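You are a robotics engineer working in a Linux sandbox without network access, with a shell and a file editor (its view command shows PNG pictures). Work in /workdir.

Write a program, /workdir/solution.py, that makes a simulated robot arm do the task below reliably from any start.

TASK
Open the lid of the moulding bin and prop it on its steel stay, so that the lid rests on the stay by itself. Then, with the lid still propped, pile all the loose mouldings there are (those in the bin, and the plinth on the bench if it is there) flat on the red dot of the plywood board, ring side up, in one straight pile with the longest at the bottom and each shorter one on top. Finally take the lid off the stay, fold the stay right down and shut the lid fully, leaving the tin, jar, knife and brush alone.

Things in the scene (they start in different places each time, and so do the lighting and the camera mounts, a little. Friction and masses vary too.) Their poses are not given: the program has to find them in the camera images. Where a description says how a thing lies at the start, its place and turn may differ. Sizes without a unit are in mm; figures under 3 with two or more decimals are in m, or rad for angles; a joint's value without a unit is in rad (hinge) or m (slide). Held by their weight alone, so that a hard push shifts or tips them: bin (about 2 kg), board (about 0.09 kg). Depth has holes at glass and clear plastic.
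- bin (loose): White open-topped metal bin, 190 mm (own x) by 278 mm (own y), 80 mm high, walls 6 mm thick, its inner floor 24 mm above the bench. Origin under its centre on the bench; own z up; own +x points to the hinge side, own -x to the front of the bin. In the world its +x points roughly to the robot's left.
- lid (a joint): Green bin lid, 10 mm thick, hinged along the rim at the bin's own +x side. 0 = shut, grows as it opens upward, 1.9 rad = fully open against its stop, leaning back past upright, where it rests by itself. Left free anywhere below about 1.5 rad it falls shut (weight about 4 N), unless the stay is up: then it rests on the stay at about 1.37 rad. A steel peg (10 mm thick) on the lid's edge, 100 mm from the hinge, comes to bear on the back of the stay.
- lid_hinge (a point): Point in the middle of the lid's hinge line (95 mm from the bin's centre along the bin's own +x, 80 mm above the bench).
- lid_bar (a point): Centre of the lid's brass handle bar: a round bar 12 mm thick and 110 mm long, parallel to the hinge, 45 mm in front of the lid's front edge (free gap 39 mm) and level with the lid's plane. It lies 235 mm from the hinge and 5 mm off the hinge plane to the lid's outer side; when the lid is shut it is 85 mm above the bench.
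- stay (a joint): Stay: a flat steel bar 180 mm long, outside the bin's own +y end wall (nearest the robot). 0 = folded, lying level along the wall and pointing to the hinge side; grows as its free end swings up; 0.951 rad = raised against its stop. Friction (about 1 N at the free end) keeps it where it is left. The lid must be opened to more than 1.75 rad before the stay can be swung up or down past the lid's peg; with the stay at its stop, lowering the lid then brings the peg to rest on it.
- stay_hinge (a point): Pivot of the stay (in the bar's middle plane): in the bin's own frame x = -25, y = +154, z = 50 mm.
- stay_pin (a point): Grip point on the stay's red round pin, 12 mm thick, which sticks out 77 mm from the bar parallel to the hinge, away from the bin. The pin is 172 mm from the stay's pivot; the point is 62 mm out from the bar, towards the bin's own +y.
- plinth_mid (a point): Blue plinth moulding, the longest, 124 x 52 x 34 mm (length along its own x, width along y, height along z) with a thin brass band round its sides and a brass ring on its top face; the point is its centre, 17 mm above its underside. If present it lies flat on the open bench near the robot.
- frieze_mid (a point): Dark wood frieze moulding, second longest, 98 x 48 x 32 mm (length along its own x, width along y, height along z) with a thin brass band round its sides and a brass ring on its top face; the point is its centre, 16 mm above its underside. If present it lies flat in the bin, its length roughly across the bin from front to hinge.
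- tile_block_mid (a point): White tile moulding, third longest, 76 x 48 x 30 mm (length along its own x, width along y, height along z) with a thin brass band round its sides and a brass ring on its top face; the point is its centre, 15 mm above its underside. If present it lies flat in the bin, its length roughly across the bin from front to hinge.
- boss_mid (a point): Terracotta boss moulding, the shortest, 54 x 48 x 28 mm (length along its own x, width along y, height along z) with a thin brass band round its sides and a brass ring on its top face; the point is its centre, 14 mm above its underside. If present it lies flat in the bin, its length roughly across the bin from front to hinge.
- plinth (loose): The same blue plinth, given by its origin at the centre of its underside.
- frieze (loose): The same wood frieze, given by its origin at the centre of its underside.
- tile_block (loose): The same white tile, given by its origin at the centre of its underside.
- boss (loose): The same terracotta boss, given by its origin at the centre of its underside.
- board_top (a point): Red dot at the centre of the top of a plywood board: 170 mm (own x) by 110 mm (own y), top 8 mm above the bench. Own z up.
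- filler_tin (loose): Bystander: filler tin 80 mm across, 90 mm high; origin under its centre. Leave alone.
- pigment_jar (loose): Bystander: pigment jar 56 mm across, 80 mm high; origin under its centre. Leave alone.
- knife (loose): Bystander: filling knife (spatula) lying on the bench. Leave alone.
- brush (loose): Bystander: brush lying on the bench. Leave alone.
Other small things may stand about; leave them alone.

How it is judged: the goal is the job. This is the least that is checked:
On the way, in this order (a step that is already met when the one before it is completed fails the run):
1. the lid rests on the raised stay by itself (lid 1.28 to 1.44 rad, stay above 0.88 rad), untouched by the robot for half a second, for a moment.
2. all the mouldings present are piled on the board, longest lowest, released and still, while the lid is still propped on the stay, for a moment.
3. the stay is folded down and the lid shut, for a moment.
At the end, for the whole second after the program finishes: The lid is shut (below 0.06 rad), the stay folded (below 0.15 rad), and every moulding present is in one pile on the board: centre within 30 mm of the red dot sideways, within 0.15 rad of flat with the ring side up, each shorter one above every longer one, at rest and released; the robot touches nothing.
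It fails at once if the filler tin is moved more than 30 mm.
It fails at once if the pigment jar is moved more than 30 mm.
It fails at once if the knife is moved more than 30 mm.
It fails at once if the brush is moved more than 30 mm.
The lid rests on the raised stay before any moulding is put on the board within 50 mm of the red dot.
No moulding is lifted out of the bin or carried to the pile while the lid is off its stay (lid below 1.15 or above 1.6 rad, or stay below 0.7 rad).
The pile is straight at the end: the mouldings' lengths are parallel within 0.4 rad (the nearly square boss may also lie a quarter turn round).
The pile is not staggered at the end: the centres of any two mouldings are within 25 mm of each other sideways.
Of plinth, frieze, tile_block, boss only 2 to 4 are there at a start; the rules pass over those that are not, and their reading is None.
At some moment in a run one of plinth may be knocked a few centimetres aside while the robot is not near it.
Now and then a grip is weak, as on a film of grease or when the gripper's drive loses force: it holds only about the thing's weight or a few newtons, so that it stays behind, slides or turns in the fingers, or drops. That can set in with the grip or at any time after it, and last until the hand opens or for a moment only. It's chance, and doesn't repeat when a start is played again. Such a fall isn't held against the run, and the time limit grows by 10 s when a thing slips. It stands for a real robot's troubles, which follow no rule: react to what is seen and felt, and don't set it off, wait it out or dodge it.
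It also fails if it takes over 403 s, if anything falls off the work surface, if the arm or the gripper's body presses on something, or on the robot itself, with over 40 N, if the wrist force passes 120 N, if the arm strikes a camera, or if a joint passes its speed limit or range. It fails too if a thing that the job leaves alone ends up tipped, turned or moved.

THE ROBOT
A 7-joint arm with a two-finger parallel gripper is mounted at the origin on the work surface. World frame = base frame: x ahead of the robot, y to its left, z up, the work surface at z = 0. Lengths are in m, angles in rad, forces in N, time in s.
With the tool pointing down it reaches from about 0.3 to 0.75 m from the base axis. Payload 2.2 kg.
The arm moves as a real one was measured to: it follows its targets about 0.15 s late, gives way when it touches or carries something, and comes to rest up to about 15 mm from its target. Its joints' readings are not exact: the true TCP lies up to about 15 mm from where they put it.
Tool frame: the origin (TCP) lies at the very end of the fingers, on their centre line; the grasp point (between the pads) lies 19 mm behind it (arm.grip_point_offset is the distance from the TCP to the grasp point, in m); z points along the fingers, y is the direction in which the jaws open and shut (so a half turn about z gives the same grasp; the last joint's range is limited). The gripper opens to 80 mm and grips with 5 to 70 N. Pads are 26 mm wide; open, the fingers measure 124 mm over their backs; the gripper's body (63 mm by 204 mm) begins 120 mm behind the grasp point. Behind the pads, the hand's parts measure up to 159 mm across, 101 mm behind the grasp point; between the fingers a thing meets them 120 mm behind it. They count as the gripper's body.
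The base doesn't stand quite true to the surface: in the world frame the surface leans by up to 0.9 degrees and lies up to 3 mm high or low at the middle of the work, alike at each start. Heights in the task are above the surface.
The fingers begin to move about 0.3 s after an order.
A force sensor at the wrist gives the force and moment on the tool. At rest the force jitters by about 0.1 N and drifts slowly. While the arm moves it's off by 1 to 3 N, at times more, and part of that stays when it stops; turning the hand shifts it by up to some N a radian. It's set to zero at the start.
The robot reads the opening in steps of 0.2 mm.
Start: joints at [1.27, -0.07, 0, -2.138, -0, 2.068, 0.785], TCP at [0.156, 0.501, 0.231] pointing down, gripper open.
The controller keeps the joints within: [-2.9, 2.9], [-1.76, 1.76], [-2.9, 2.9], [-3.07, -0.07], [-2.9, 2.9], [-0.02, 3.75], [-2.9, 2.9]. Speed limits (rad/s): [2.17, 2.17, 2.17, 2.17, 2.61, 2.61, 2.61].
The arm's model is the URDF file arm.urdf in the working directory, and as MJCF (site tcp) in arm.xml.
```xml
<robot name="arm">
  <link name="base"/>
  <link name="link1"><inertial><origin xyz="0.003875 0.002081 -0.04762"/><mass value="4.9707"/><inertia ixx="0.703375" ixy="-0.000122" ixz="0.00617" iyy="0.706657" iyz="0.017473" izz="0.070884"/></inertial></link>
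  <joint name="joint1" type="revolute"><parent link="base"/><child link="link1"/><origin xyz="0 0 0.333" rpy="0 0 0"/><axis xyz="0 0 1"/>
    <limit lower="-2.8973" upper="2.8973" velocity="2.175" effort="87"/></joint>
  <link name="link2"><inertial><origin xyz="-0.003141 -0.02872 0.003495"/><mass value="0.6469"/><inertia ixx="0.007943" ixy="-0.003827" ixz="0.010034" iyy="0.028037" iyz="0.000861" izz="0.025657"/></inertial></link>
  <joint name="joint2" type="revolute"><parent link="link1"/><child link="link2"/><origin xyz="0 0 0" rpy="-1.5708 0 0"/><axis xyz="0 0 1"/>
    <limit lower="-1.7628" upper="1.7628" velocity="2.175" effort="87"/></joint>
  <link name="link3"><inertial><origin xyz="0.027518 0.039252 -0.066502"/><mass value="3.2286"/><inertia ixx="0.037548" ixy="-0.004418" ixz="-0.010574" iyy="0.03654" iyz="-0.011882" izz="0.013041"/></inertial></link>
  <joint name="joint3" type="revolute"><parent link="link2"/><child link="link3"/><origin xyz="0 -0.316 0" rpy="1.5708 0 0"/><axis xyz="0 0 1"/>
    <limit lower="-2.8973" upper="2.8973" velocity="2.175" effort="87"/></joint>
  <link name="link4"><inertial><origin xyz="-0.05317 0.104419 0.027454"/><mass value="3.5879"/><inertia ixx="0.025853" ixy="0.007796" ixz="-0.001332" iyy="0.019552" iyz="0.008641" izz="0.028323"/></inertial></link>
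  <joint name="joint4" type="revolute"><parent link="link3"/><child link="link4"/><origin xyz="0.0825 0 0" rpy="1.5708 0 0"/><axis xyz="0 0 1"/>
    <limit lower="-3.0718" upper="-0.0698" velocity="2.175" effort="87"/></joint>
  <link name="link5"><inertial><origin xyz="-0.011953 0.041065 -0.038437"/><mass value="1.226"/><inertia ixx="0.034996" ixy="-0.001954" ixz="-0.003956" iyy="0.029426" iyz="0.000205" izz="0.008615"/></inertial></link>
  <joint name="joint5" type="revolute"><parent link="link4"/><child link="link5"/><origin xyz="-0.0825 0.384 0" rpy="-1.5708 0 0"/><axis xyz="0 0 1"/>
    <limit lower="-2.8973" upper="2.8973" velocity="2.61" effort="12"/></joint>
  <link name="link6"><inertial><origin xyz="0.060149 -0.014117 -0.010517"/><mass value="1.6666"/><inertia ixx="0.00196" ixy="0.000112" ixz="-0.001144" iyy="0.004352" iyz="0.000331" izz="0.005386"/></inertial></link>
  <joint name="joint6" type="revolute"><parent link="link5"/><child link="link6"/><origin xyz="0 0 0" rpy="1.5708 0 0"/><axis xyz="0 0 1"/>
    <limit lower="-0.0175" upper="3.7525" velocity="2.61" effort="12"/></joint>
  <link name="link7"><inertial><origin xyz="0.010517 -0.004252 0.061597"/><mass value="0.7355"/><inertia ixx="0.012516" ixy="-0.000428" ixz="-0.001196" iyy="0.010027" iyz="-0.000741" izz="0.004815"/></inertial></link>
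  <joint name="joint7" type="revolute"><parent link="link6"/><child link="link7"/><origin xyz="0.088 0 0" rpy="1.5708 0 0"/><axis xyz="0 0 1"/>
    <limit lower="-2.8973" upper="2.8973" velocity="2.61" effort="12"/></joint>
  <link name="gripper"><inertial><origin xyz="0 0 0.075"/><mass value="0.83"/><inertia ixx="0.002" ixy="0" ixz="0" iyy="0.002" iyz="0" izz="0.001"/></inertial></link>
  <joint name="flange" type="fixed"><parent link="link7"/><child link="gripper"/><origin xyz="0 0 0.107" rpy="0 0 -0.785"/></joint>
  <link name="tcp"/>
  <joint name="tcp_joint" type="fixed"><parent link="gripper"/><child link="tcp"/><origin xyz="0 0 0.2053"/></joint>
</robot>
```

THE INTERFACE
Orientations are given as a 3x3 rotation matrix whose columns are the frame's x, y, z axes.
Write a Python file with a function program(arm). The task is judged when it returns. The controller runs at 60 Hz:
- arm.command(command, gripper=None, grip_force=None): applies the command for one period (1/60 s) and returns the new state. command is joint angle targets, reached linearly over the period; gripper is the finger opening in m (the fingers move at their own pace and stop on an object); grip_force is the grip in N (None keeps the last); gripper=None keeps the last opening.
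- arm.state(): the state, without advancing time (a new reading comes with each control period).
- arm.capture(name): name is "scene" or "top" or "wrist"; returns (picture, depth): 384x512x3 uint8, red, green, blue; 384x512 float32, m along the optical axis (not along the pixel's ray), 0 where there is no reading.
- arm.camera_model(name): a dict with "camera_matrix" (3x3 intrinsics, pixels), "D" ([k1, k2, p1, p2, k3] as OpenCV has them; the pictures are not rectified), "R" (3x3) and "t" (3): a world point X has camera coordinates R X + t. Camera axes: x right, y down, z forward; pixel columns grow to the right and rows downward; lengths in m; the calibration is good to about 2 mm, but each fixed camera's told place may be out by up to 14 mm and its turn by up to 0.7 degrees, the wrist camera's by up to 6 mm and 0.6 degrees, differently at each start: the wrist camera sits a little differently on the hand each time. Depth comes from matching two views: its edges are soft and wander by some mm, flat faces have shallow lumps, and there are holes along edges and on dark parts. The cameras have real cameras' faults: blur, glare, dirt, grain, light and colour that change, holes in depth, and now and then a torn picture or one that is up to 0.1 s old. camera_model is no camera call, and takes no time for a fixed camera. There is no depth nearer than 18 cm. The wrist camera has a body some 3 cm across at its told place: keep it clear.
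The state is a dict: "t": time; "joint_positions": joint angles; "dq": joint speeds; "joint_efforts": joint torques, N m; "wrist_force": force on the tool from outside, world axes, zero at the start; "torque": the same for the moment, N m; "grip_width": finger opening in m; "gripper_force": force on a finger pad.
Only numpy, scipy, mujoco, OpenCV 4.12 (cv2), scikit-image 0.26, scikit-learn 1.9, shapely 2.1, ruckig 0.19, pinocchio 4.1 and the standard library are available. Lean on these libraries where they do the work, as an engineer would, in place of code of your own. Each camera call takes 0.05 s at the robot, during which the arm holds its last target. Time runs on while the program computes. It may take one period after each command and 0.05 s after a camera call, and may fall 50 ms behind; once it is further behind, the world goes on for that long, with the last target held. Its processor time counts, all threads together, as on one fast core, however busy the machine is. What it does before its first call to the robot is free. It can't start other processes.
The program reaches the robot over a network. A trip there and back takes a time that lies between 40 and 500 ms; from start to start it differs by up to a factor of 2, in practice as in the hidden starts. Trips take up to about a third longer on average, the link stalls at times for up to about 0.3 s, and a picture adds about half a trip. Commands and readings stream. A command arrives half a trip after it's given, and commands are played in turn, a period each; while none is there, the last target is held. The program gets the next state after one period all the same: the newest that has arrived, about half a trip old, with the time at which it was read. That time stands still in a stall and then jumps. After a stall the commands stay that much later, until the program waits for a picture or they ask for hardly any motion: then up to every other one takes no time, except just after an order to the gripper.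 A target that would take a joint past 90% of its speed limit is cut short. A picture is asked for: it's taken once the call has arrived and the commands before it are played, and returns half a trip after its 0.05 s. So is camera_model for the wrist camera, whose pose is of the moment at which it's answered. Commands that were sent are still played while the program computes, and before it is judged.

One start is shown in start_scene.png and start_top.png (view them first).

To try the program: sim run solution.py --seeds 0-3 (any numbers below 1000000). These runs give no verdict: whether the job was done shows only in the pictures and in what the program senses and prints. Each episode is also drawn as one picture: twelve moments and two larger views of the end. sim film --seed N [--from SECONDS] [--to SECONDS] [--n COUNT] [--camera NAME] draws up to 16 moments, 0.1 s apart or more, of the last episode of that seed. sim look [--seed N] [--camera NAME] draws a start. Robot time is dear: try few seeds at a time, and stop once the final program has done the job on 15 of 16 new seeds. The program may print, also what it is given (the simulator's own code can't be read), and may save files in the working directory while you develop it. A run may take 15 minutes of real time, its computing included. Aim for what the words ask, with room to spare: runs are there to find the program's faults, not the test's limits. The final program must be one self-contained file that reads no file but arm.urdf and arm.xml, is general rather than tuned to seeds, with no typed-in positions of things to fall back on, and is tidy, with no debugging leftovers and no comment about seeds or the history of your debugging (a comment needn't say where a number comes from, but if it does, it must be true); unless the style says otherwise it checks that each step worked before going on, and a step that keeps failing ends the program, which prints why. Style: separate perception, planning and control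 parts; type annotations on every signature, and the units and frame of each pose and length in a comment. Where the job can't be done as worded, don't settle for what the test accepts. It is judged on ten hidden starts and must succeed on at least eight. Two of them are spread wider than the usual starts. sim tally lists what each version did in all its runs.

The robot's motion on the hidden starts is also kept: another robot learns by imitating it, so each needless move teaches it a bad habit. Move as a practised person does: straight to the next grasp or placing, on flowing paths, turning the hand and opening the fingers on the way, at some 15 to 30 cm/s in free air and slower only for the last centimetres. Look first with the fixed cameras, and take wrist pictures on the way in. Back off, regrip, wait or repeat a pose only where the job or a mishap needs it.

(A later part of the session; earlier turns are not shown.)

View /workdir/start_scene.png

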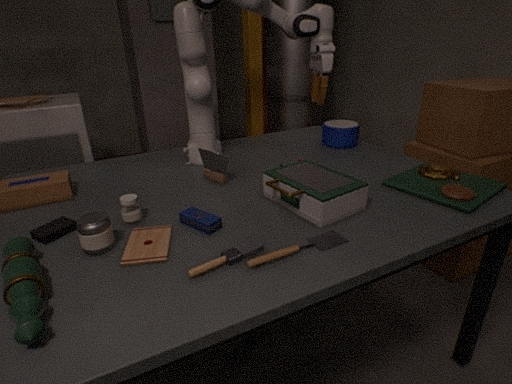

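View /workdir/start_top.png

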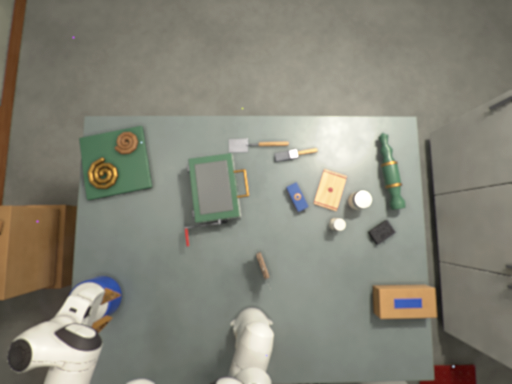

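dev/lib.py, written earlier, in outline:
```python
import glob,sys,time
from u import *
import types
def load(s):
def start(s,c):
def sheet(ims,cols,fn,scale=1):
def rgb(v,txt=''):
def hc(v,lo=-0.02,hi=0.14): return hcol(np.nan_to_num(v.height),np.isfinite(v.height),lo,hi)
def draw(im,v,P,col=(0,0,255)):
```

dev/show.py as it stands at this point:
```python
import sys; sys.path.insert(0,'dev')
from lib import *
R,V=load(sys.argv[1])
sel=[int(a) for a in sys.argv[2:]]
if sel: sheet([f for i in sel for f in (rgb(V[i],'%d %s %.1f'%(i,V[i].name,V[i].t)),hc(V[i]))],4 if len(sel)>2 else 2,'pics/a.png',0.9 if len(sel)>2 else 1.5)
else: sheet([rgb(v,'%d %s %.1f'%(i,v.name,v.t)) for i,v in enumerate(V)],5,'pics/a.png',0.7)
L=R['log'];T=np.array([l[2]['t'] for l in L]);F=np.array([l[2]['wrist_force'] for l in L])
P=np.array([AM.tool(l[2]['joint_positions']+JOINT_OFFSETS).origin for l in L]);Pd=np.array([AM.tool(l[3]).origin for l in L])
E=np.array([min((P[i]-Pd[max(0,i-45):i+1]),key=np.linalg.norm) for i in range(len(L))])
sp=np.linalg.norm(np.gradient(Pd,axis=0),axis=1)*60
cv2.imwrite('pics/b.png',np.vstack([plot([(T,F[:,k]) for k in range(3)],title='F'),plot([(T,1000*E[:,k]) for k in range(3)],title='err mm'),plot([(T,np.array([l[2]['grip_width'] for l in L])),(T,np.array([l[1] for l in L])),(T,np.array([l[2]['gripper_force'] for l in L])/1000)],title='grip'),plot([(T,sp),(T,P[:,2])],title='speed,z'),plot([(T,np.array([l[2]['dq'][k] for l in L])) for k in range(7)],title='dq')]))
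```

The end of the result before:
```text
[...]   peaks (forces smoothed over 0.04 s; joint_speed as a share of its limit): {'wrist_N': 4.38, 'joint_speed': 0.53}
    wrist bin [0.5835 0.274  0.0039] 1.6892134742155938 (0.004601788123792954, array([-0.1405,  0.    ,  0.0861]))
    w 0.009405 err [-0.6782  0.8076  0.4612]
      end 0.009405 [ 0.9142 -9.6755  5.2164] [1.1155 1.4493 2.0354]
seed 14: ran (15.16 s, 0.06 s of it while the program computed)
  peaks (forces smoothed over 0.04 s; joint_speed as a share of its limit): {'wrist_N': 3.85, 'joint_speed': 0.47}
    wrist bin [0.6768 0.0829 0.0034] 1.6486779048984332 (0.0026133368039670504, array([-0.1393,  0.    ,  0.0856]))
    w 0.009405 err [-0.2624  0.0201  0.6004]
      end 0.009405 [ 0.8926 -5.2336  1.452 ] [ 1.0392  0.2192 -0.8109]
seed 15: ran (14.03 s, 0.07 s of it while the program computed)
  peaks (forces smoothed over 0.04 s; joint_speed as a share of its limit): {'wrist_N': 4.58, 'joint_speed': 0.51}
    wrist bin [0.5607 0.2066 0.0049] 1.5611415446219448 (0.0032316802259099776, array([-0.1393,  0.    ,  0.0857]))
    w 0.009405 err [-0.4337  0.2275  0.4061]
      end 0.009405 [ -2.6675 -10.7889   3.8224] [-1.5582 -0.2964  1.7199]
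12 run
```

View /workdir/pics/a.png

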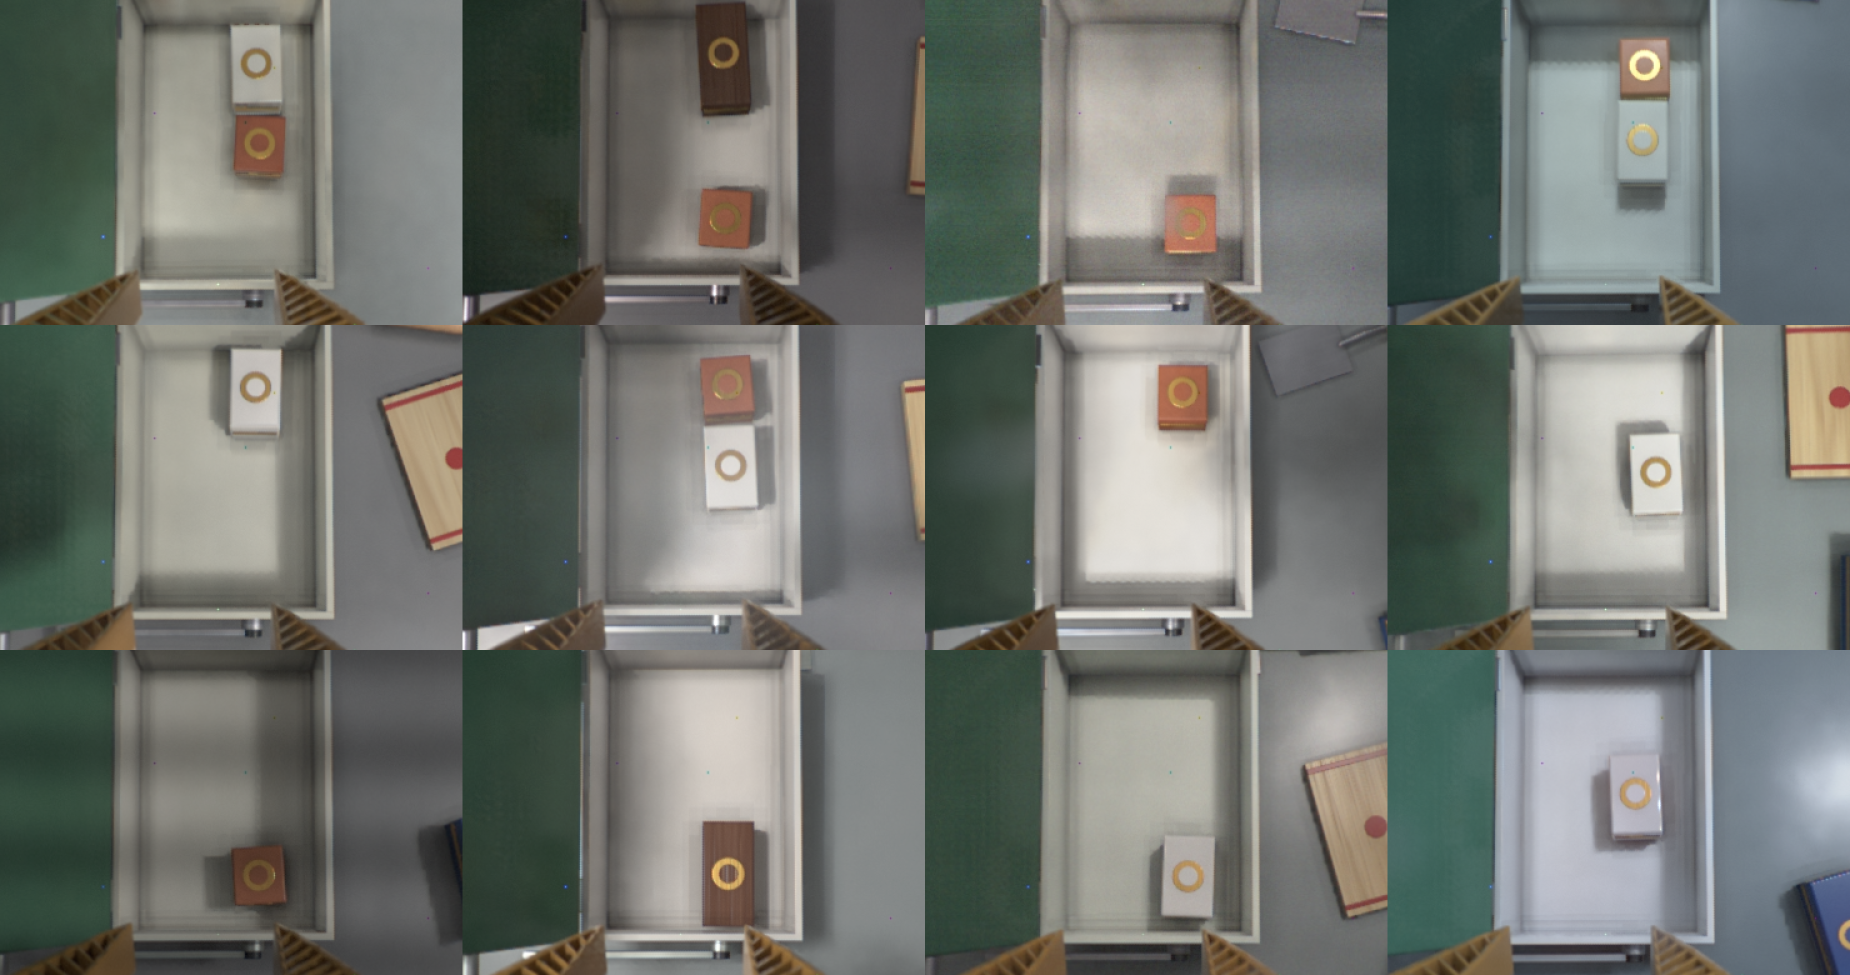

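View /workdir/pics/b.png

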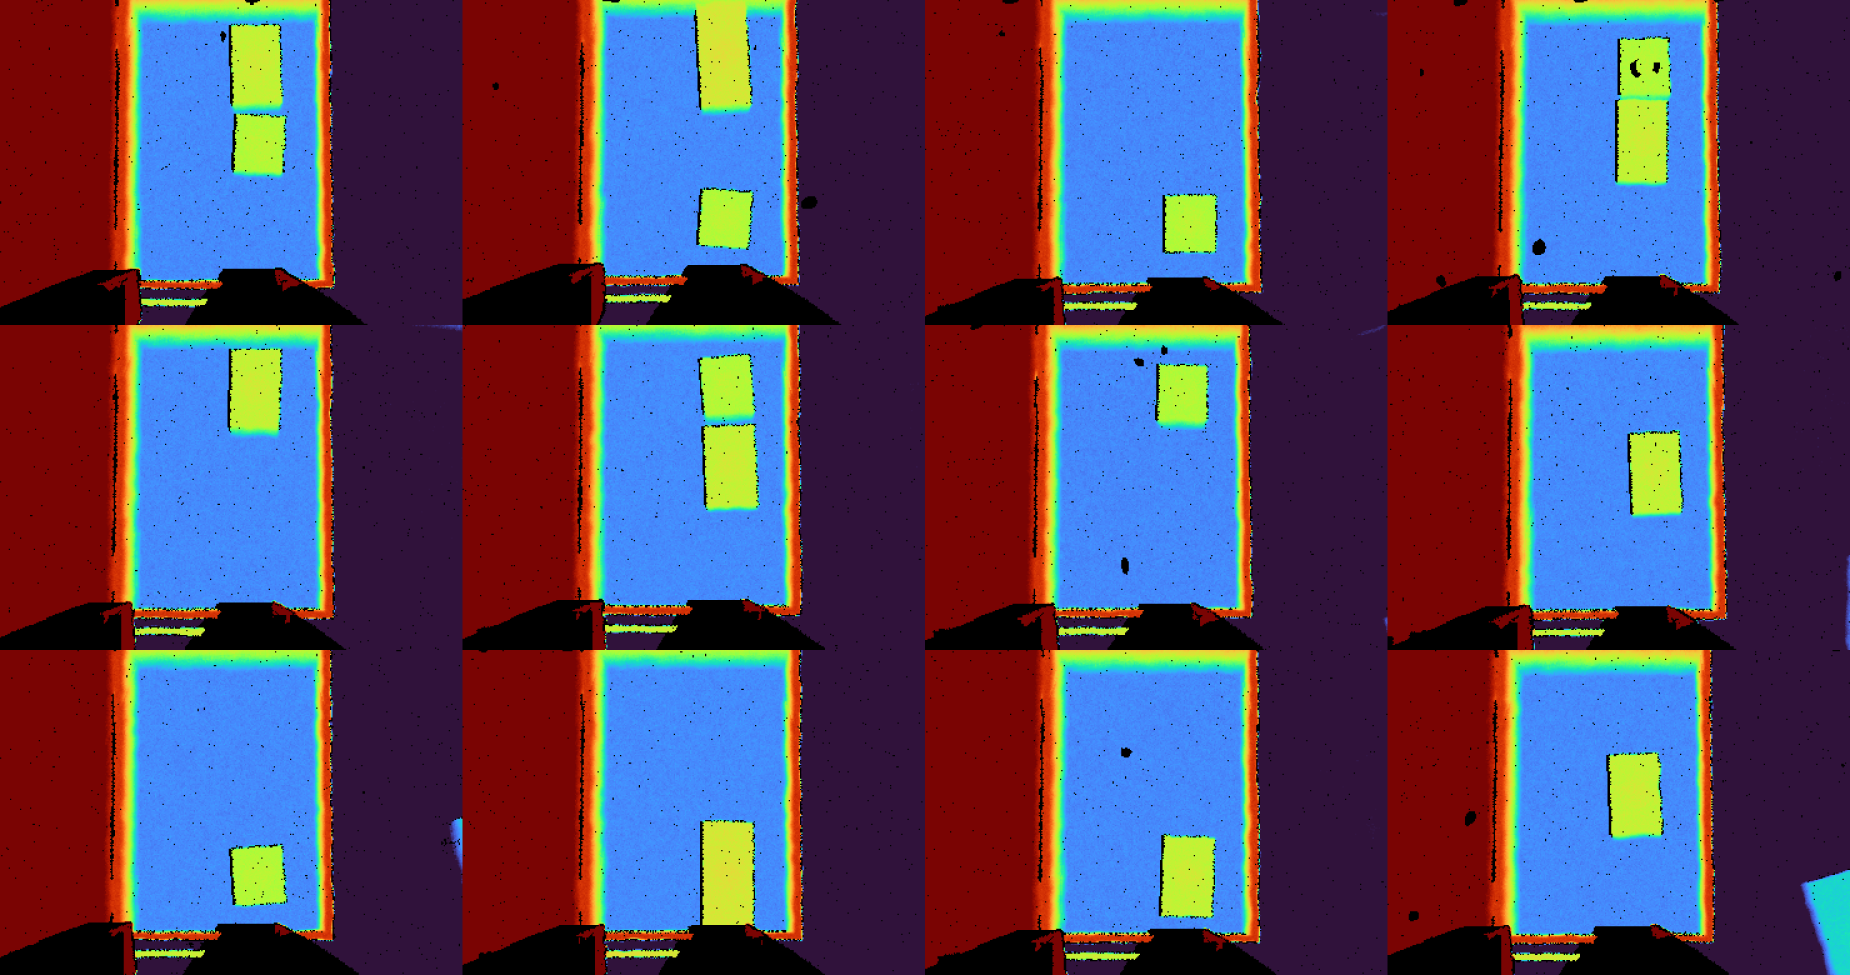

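```bash
cd /workdir; python3 - <<'E'
import sys; sys.path.insert(0,'dev')
from lib import *
R,V=load(3);v=V[0]
t=v.tool
def cast(x):
    ys=np.arange(-110,110,0.25);zs=np.arange(-130,10,0.25);Y,Z=np.meshgrid(ys,zs)
    P=t.to_world(np.dstack([Y*0+x,Y,Z])/1000);l=v.camera.to_own(P)@v.lens.matrix.T
    im=cv2.remap(v.colour,(l[...,0]/l[...,2]).astype(np.float32),(l[...,1]/l[...,2]).astype(np.float32),1)[...,::-1].astype(np.uint8).copy()
    for y in range(-110,110,10): cv2.line(im,((y+110)*4,0),((y+110)*4,600),(255,255,0) if y%40==0 else (90,90,90));cv2.putText(im,str(y),((y+110)*4,555),0,0.35,(255,255,255))
    for z in range(-130,10,10): cv2.line(im,(0,(z+130)*4),(900,(z+130)*4),(90,90,90));cv2.putText(im,str(z),(0,(z+130)*4),0,0.35,(255,255,255))
    return im
cv2.imwrite('pics/a.png',np.vstack([cast(12.6)]))
for s in range(4,16):
    R,V=load(s);b=find_bin(V[3],find_bin(V[1]));v=V[4];P=b.to_own(v.points)
    top=(abs(P[...,0])<0.08)&(abs(P[...,1])<0.13)&(abs(v.height-0.054)<0.005)
    fl=(abs(P[...,0]-0.04)<0.03)&(abs(P[...,1])<0.11)
    print(s,'x',1000*np.percentile(P[top][:,0],[2,98]),'floor',1000*np.nanmedian(v.height[fl]),1000*np.nanstd(v.height[fl]),1000*np.median(v.height[top]),v.bench*1000,V[3].bench*1000,'top err',1000*(find_bin(V[1]).origin-b.origin))
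E
```

View /workdir/pics/a.png

```text
4 x [-52.1083  -7.2965] floor 24.042494 0.8649773 53.524147 [-14.7743  -1.5402  10.5904] [-14.0548  -1.039   10.5392] top err [ -2.9928   1.5543 -12.0607]
5 x [-54.0075  -8.6887] floor 24.049606 0.8534131 55.44264 [-11.5138  -1.6469  10.3513] [-10.304   -1.3014   9.9026] top err [  3.1145   0.9725 -12.1729]
6 x [-57.4455 -13.0103] floor 23.79795 0.8623151 52.006973 [-14.5636   0.0938  12.6462] [-14.1354   1.0018  13.0336] top err [-4.2479 -5.2241 -0.3382]
7 x [-51.4195  -6.3099] floor 23.88764 0.85467434 53.442276 [-16.6685  -5.9356  14.2127] [-16.2261  -5.5147  14.0598] top err [-2.8762 -3.0361 -1.9094]
8 x [-51.2998  -6.0444] floor 23.972378 0.8491048 54.214783 [-13.4636  -5.586   11.5701] [-12.3845  -5.5742  11.0603] top err [ 4.8044 -5.3497  2.0397]
9 x [-58.5093 -12.7601] floor 24.143087 0.85725385 53.593964 [-4.8424 -3.5339  6.599 ] [-4.5676 -2.6143  5.7834] top err [13.5813  6.3881  1.6171]
10 x [-56.4719 -11.8833] floor 23.712263 0.8755765 51.877995 [-11.3651   2.721    9.1964] [-11.312    3.1788   9.6097] top err [ 1.5608 -0.3301 -1.143 ]
11 x [-57.1775 -12.9763] floor 24.004967 0.8719038 54.05303 [-13.5114 -10.4284  13.3327] [-12.9137 -10.0927  12.5602] top err [-15.1224   1.5898  -1.2601]
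12 x [-53.203  -8.551] floor 24.030697 0.84927356 52.163742 [-12.5798   3.4688  10.8666] [-11.5104   3.697   10.9641] top err [ 3.8438  7.5106 -8.0666]
13 x [-55.2332 -11.1125] floor 24.08415 0.8535329 56.233902 [-5.6218 -5.7001  9.1518] [-4.931  -5.0596  8.1302] top err [13.1405  9.3394  1.4798]
14 x [-55.8122 -10.9999] floor 23.873922 0.8616275 54.00495 [-9.8697  3.0584  9.167 ] [-9.1627  3.5021  9.3187] top err [-2.1063 12.9455 -1.5128]
15 x [-48.6643  -3.712 ] floor 23.933458 0.8475709 54.13456 [-21.0766   2.3995  14.8931] [-20.465    2.2723  15.8583] top err [ 2.7121  7.082  -2.1504]
```

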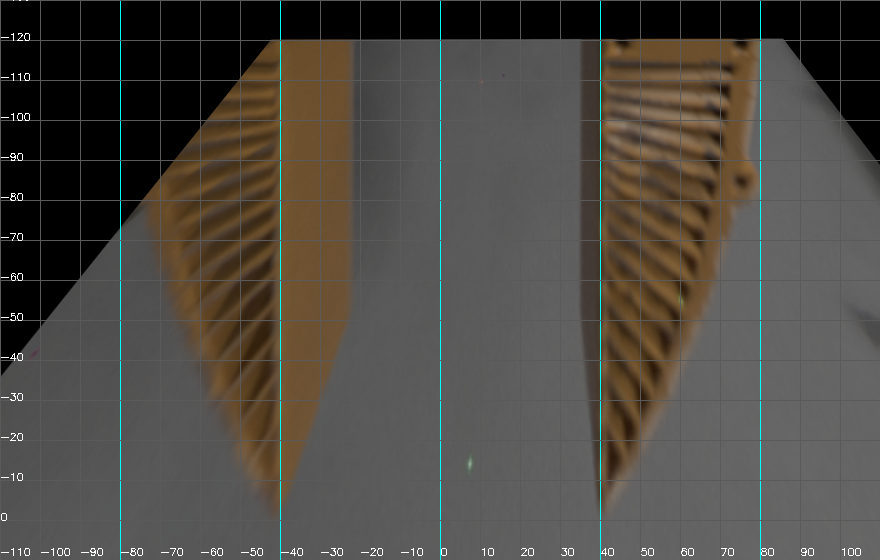

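```bash
cd /workdir; python3 - <<'E'
import sys; sys.path.insert(0,'dev')
from lib import *
ims={}
def put(name,P):
    if name not in ims:
        ims[name]=np.zeros((600,1800,3),np.uint8)
        for k in range(3):
            for g in range(-150,151,50):
                c=(0,0,160) if g==0 else (60,60,60)
                cv2.line(ims[name],(k*600+300+2*g,0),(k*600+300+2*g,600),c);cv2.line(ims[name],(k*600,300+2*g),(k*600+600,300+2*g),c)
    for k,(a,b) in enumerate(((0,1),(1,2),(0,2))):
        u=(P[:,[a,b]]*2000+300).astype(int);u=u[(u>=0).all(1)&(u<600).all(1)];ims[name][u[:,1],u[:,0]+600*k]=255
for s in ['3a']+list(range(4,16)):
    R,V=load(s);b=find_bin(V[3],find_bin(V[1]))
    sh={'top':b.origin-find_bin(V[1]).origin,'scene':b.origin-find_bin(V[2]).origin}
    for v in V[1:]:
        if v.name=='wrist':continue
        P=v.points[v.height>0.33 if s=='3a' and v.t>1 else v.height>0.2]+sh[v.name];t=AM.tool(v.st['joint_positions']+JOINT_OFFSETS)
        f=Frame(AM.data.xpos[5].copy(),AM.data.xmat[5].reshape(3,3).copy());Q=f.to_own(P);put('l5',Q[np.linalg.norm(Q,axis=1)<0.2])
        Q=t.to_own(P)+(0,0,0.2);put('hand',Q[np.linalg.norm(Q,axis=1)<0.2])
print(f.axes)
cv2.imwrite('pics/a.png',np.vstack(list(ims.values())))
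E
```

View /workdir/pics/a.png

```text
[[-0.3788 -0.5818  0.7197]
 [-0.4618  0.7928  0.3978]
 [-0.802  -0.1817 -0.569 ]]
```

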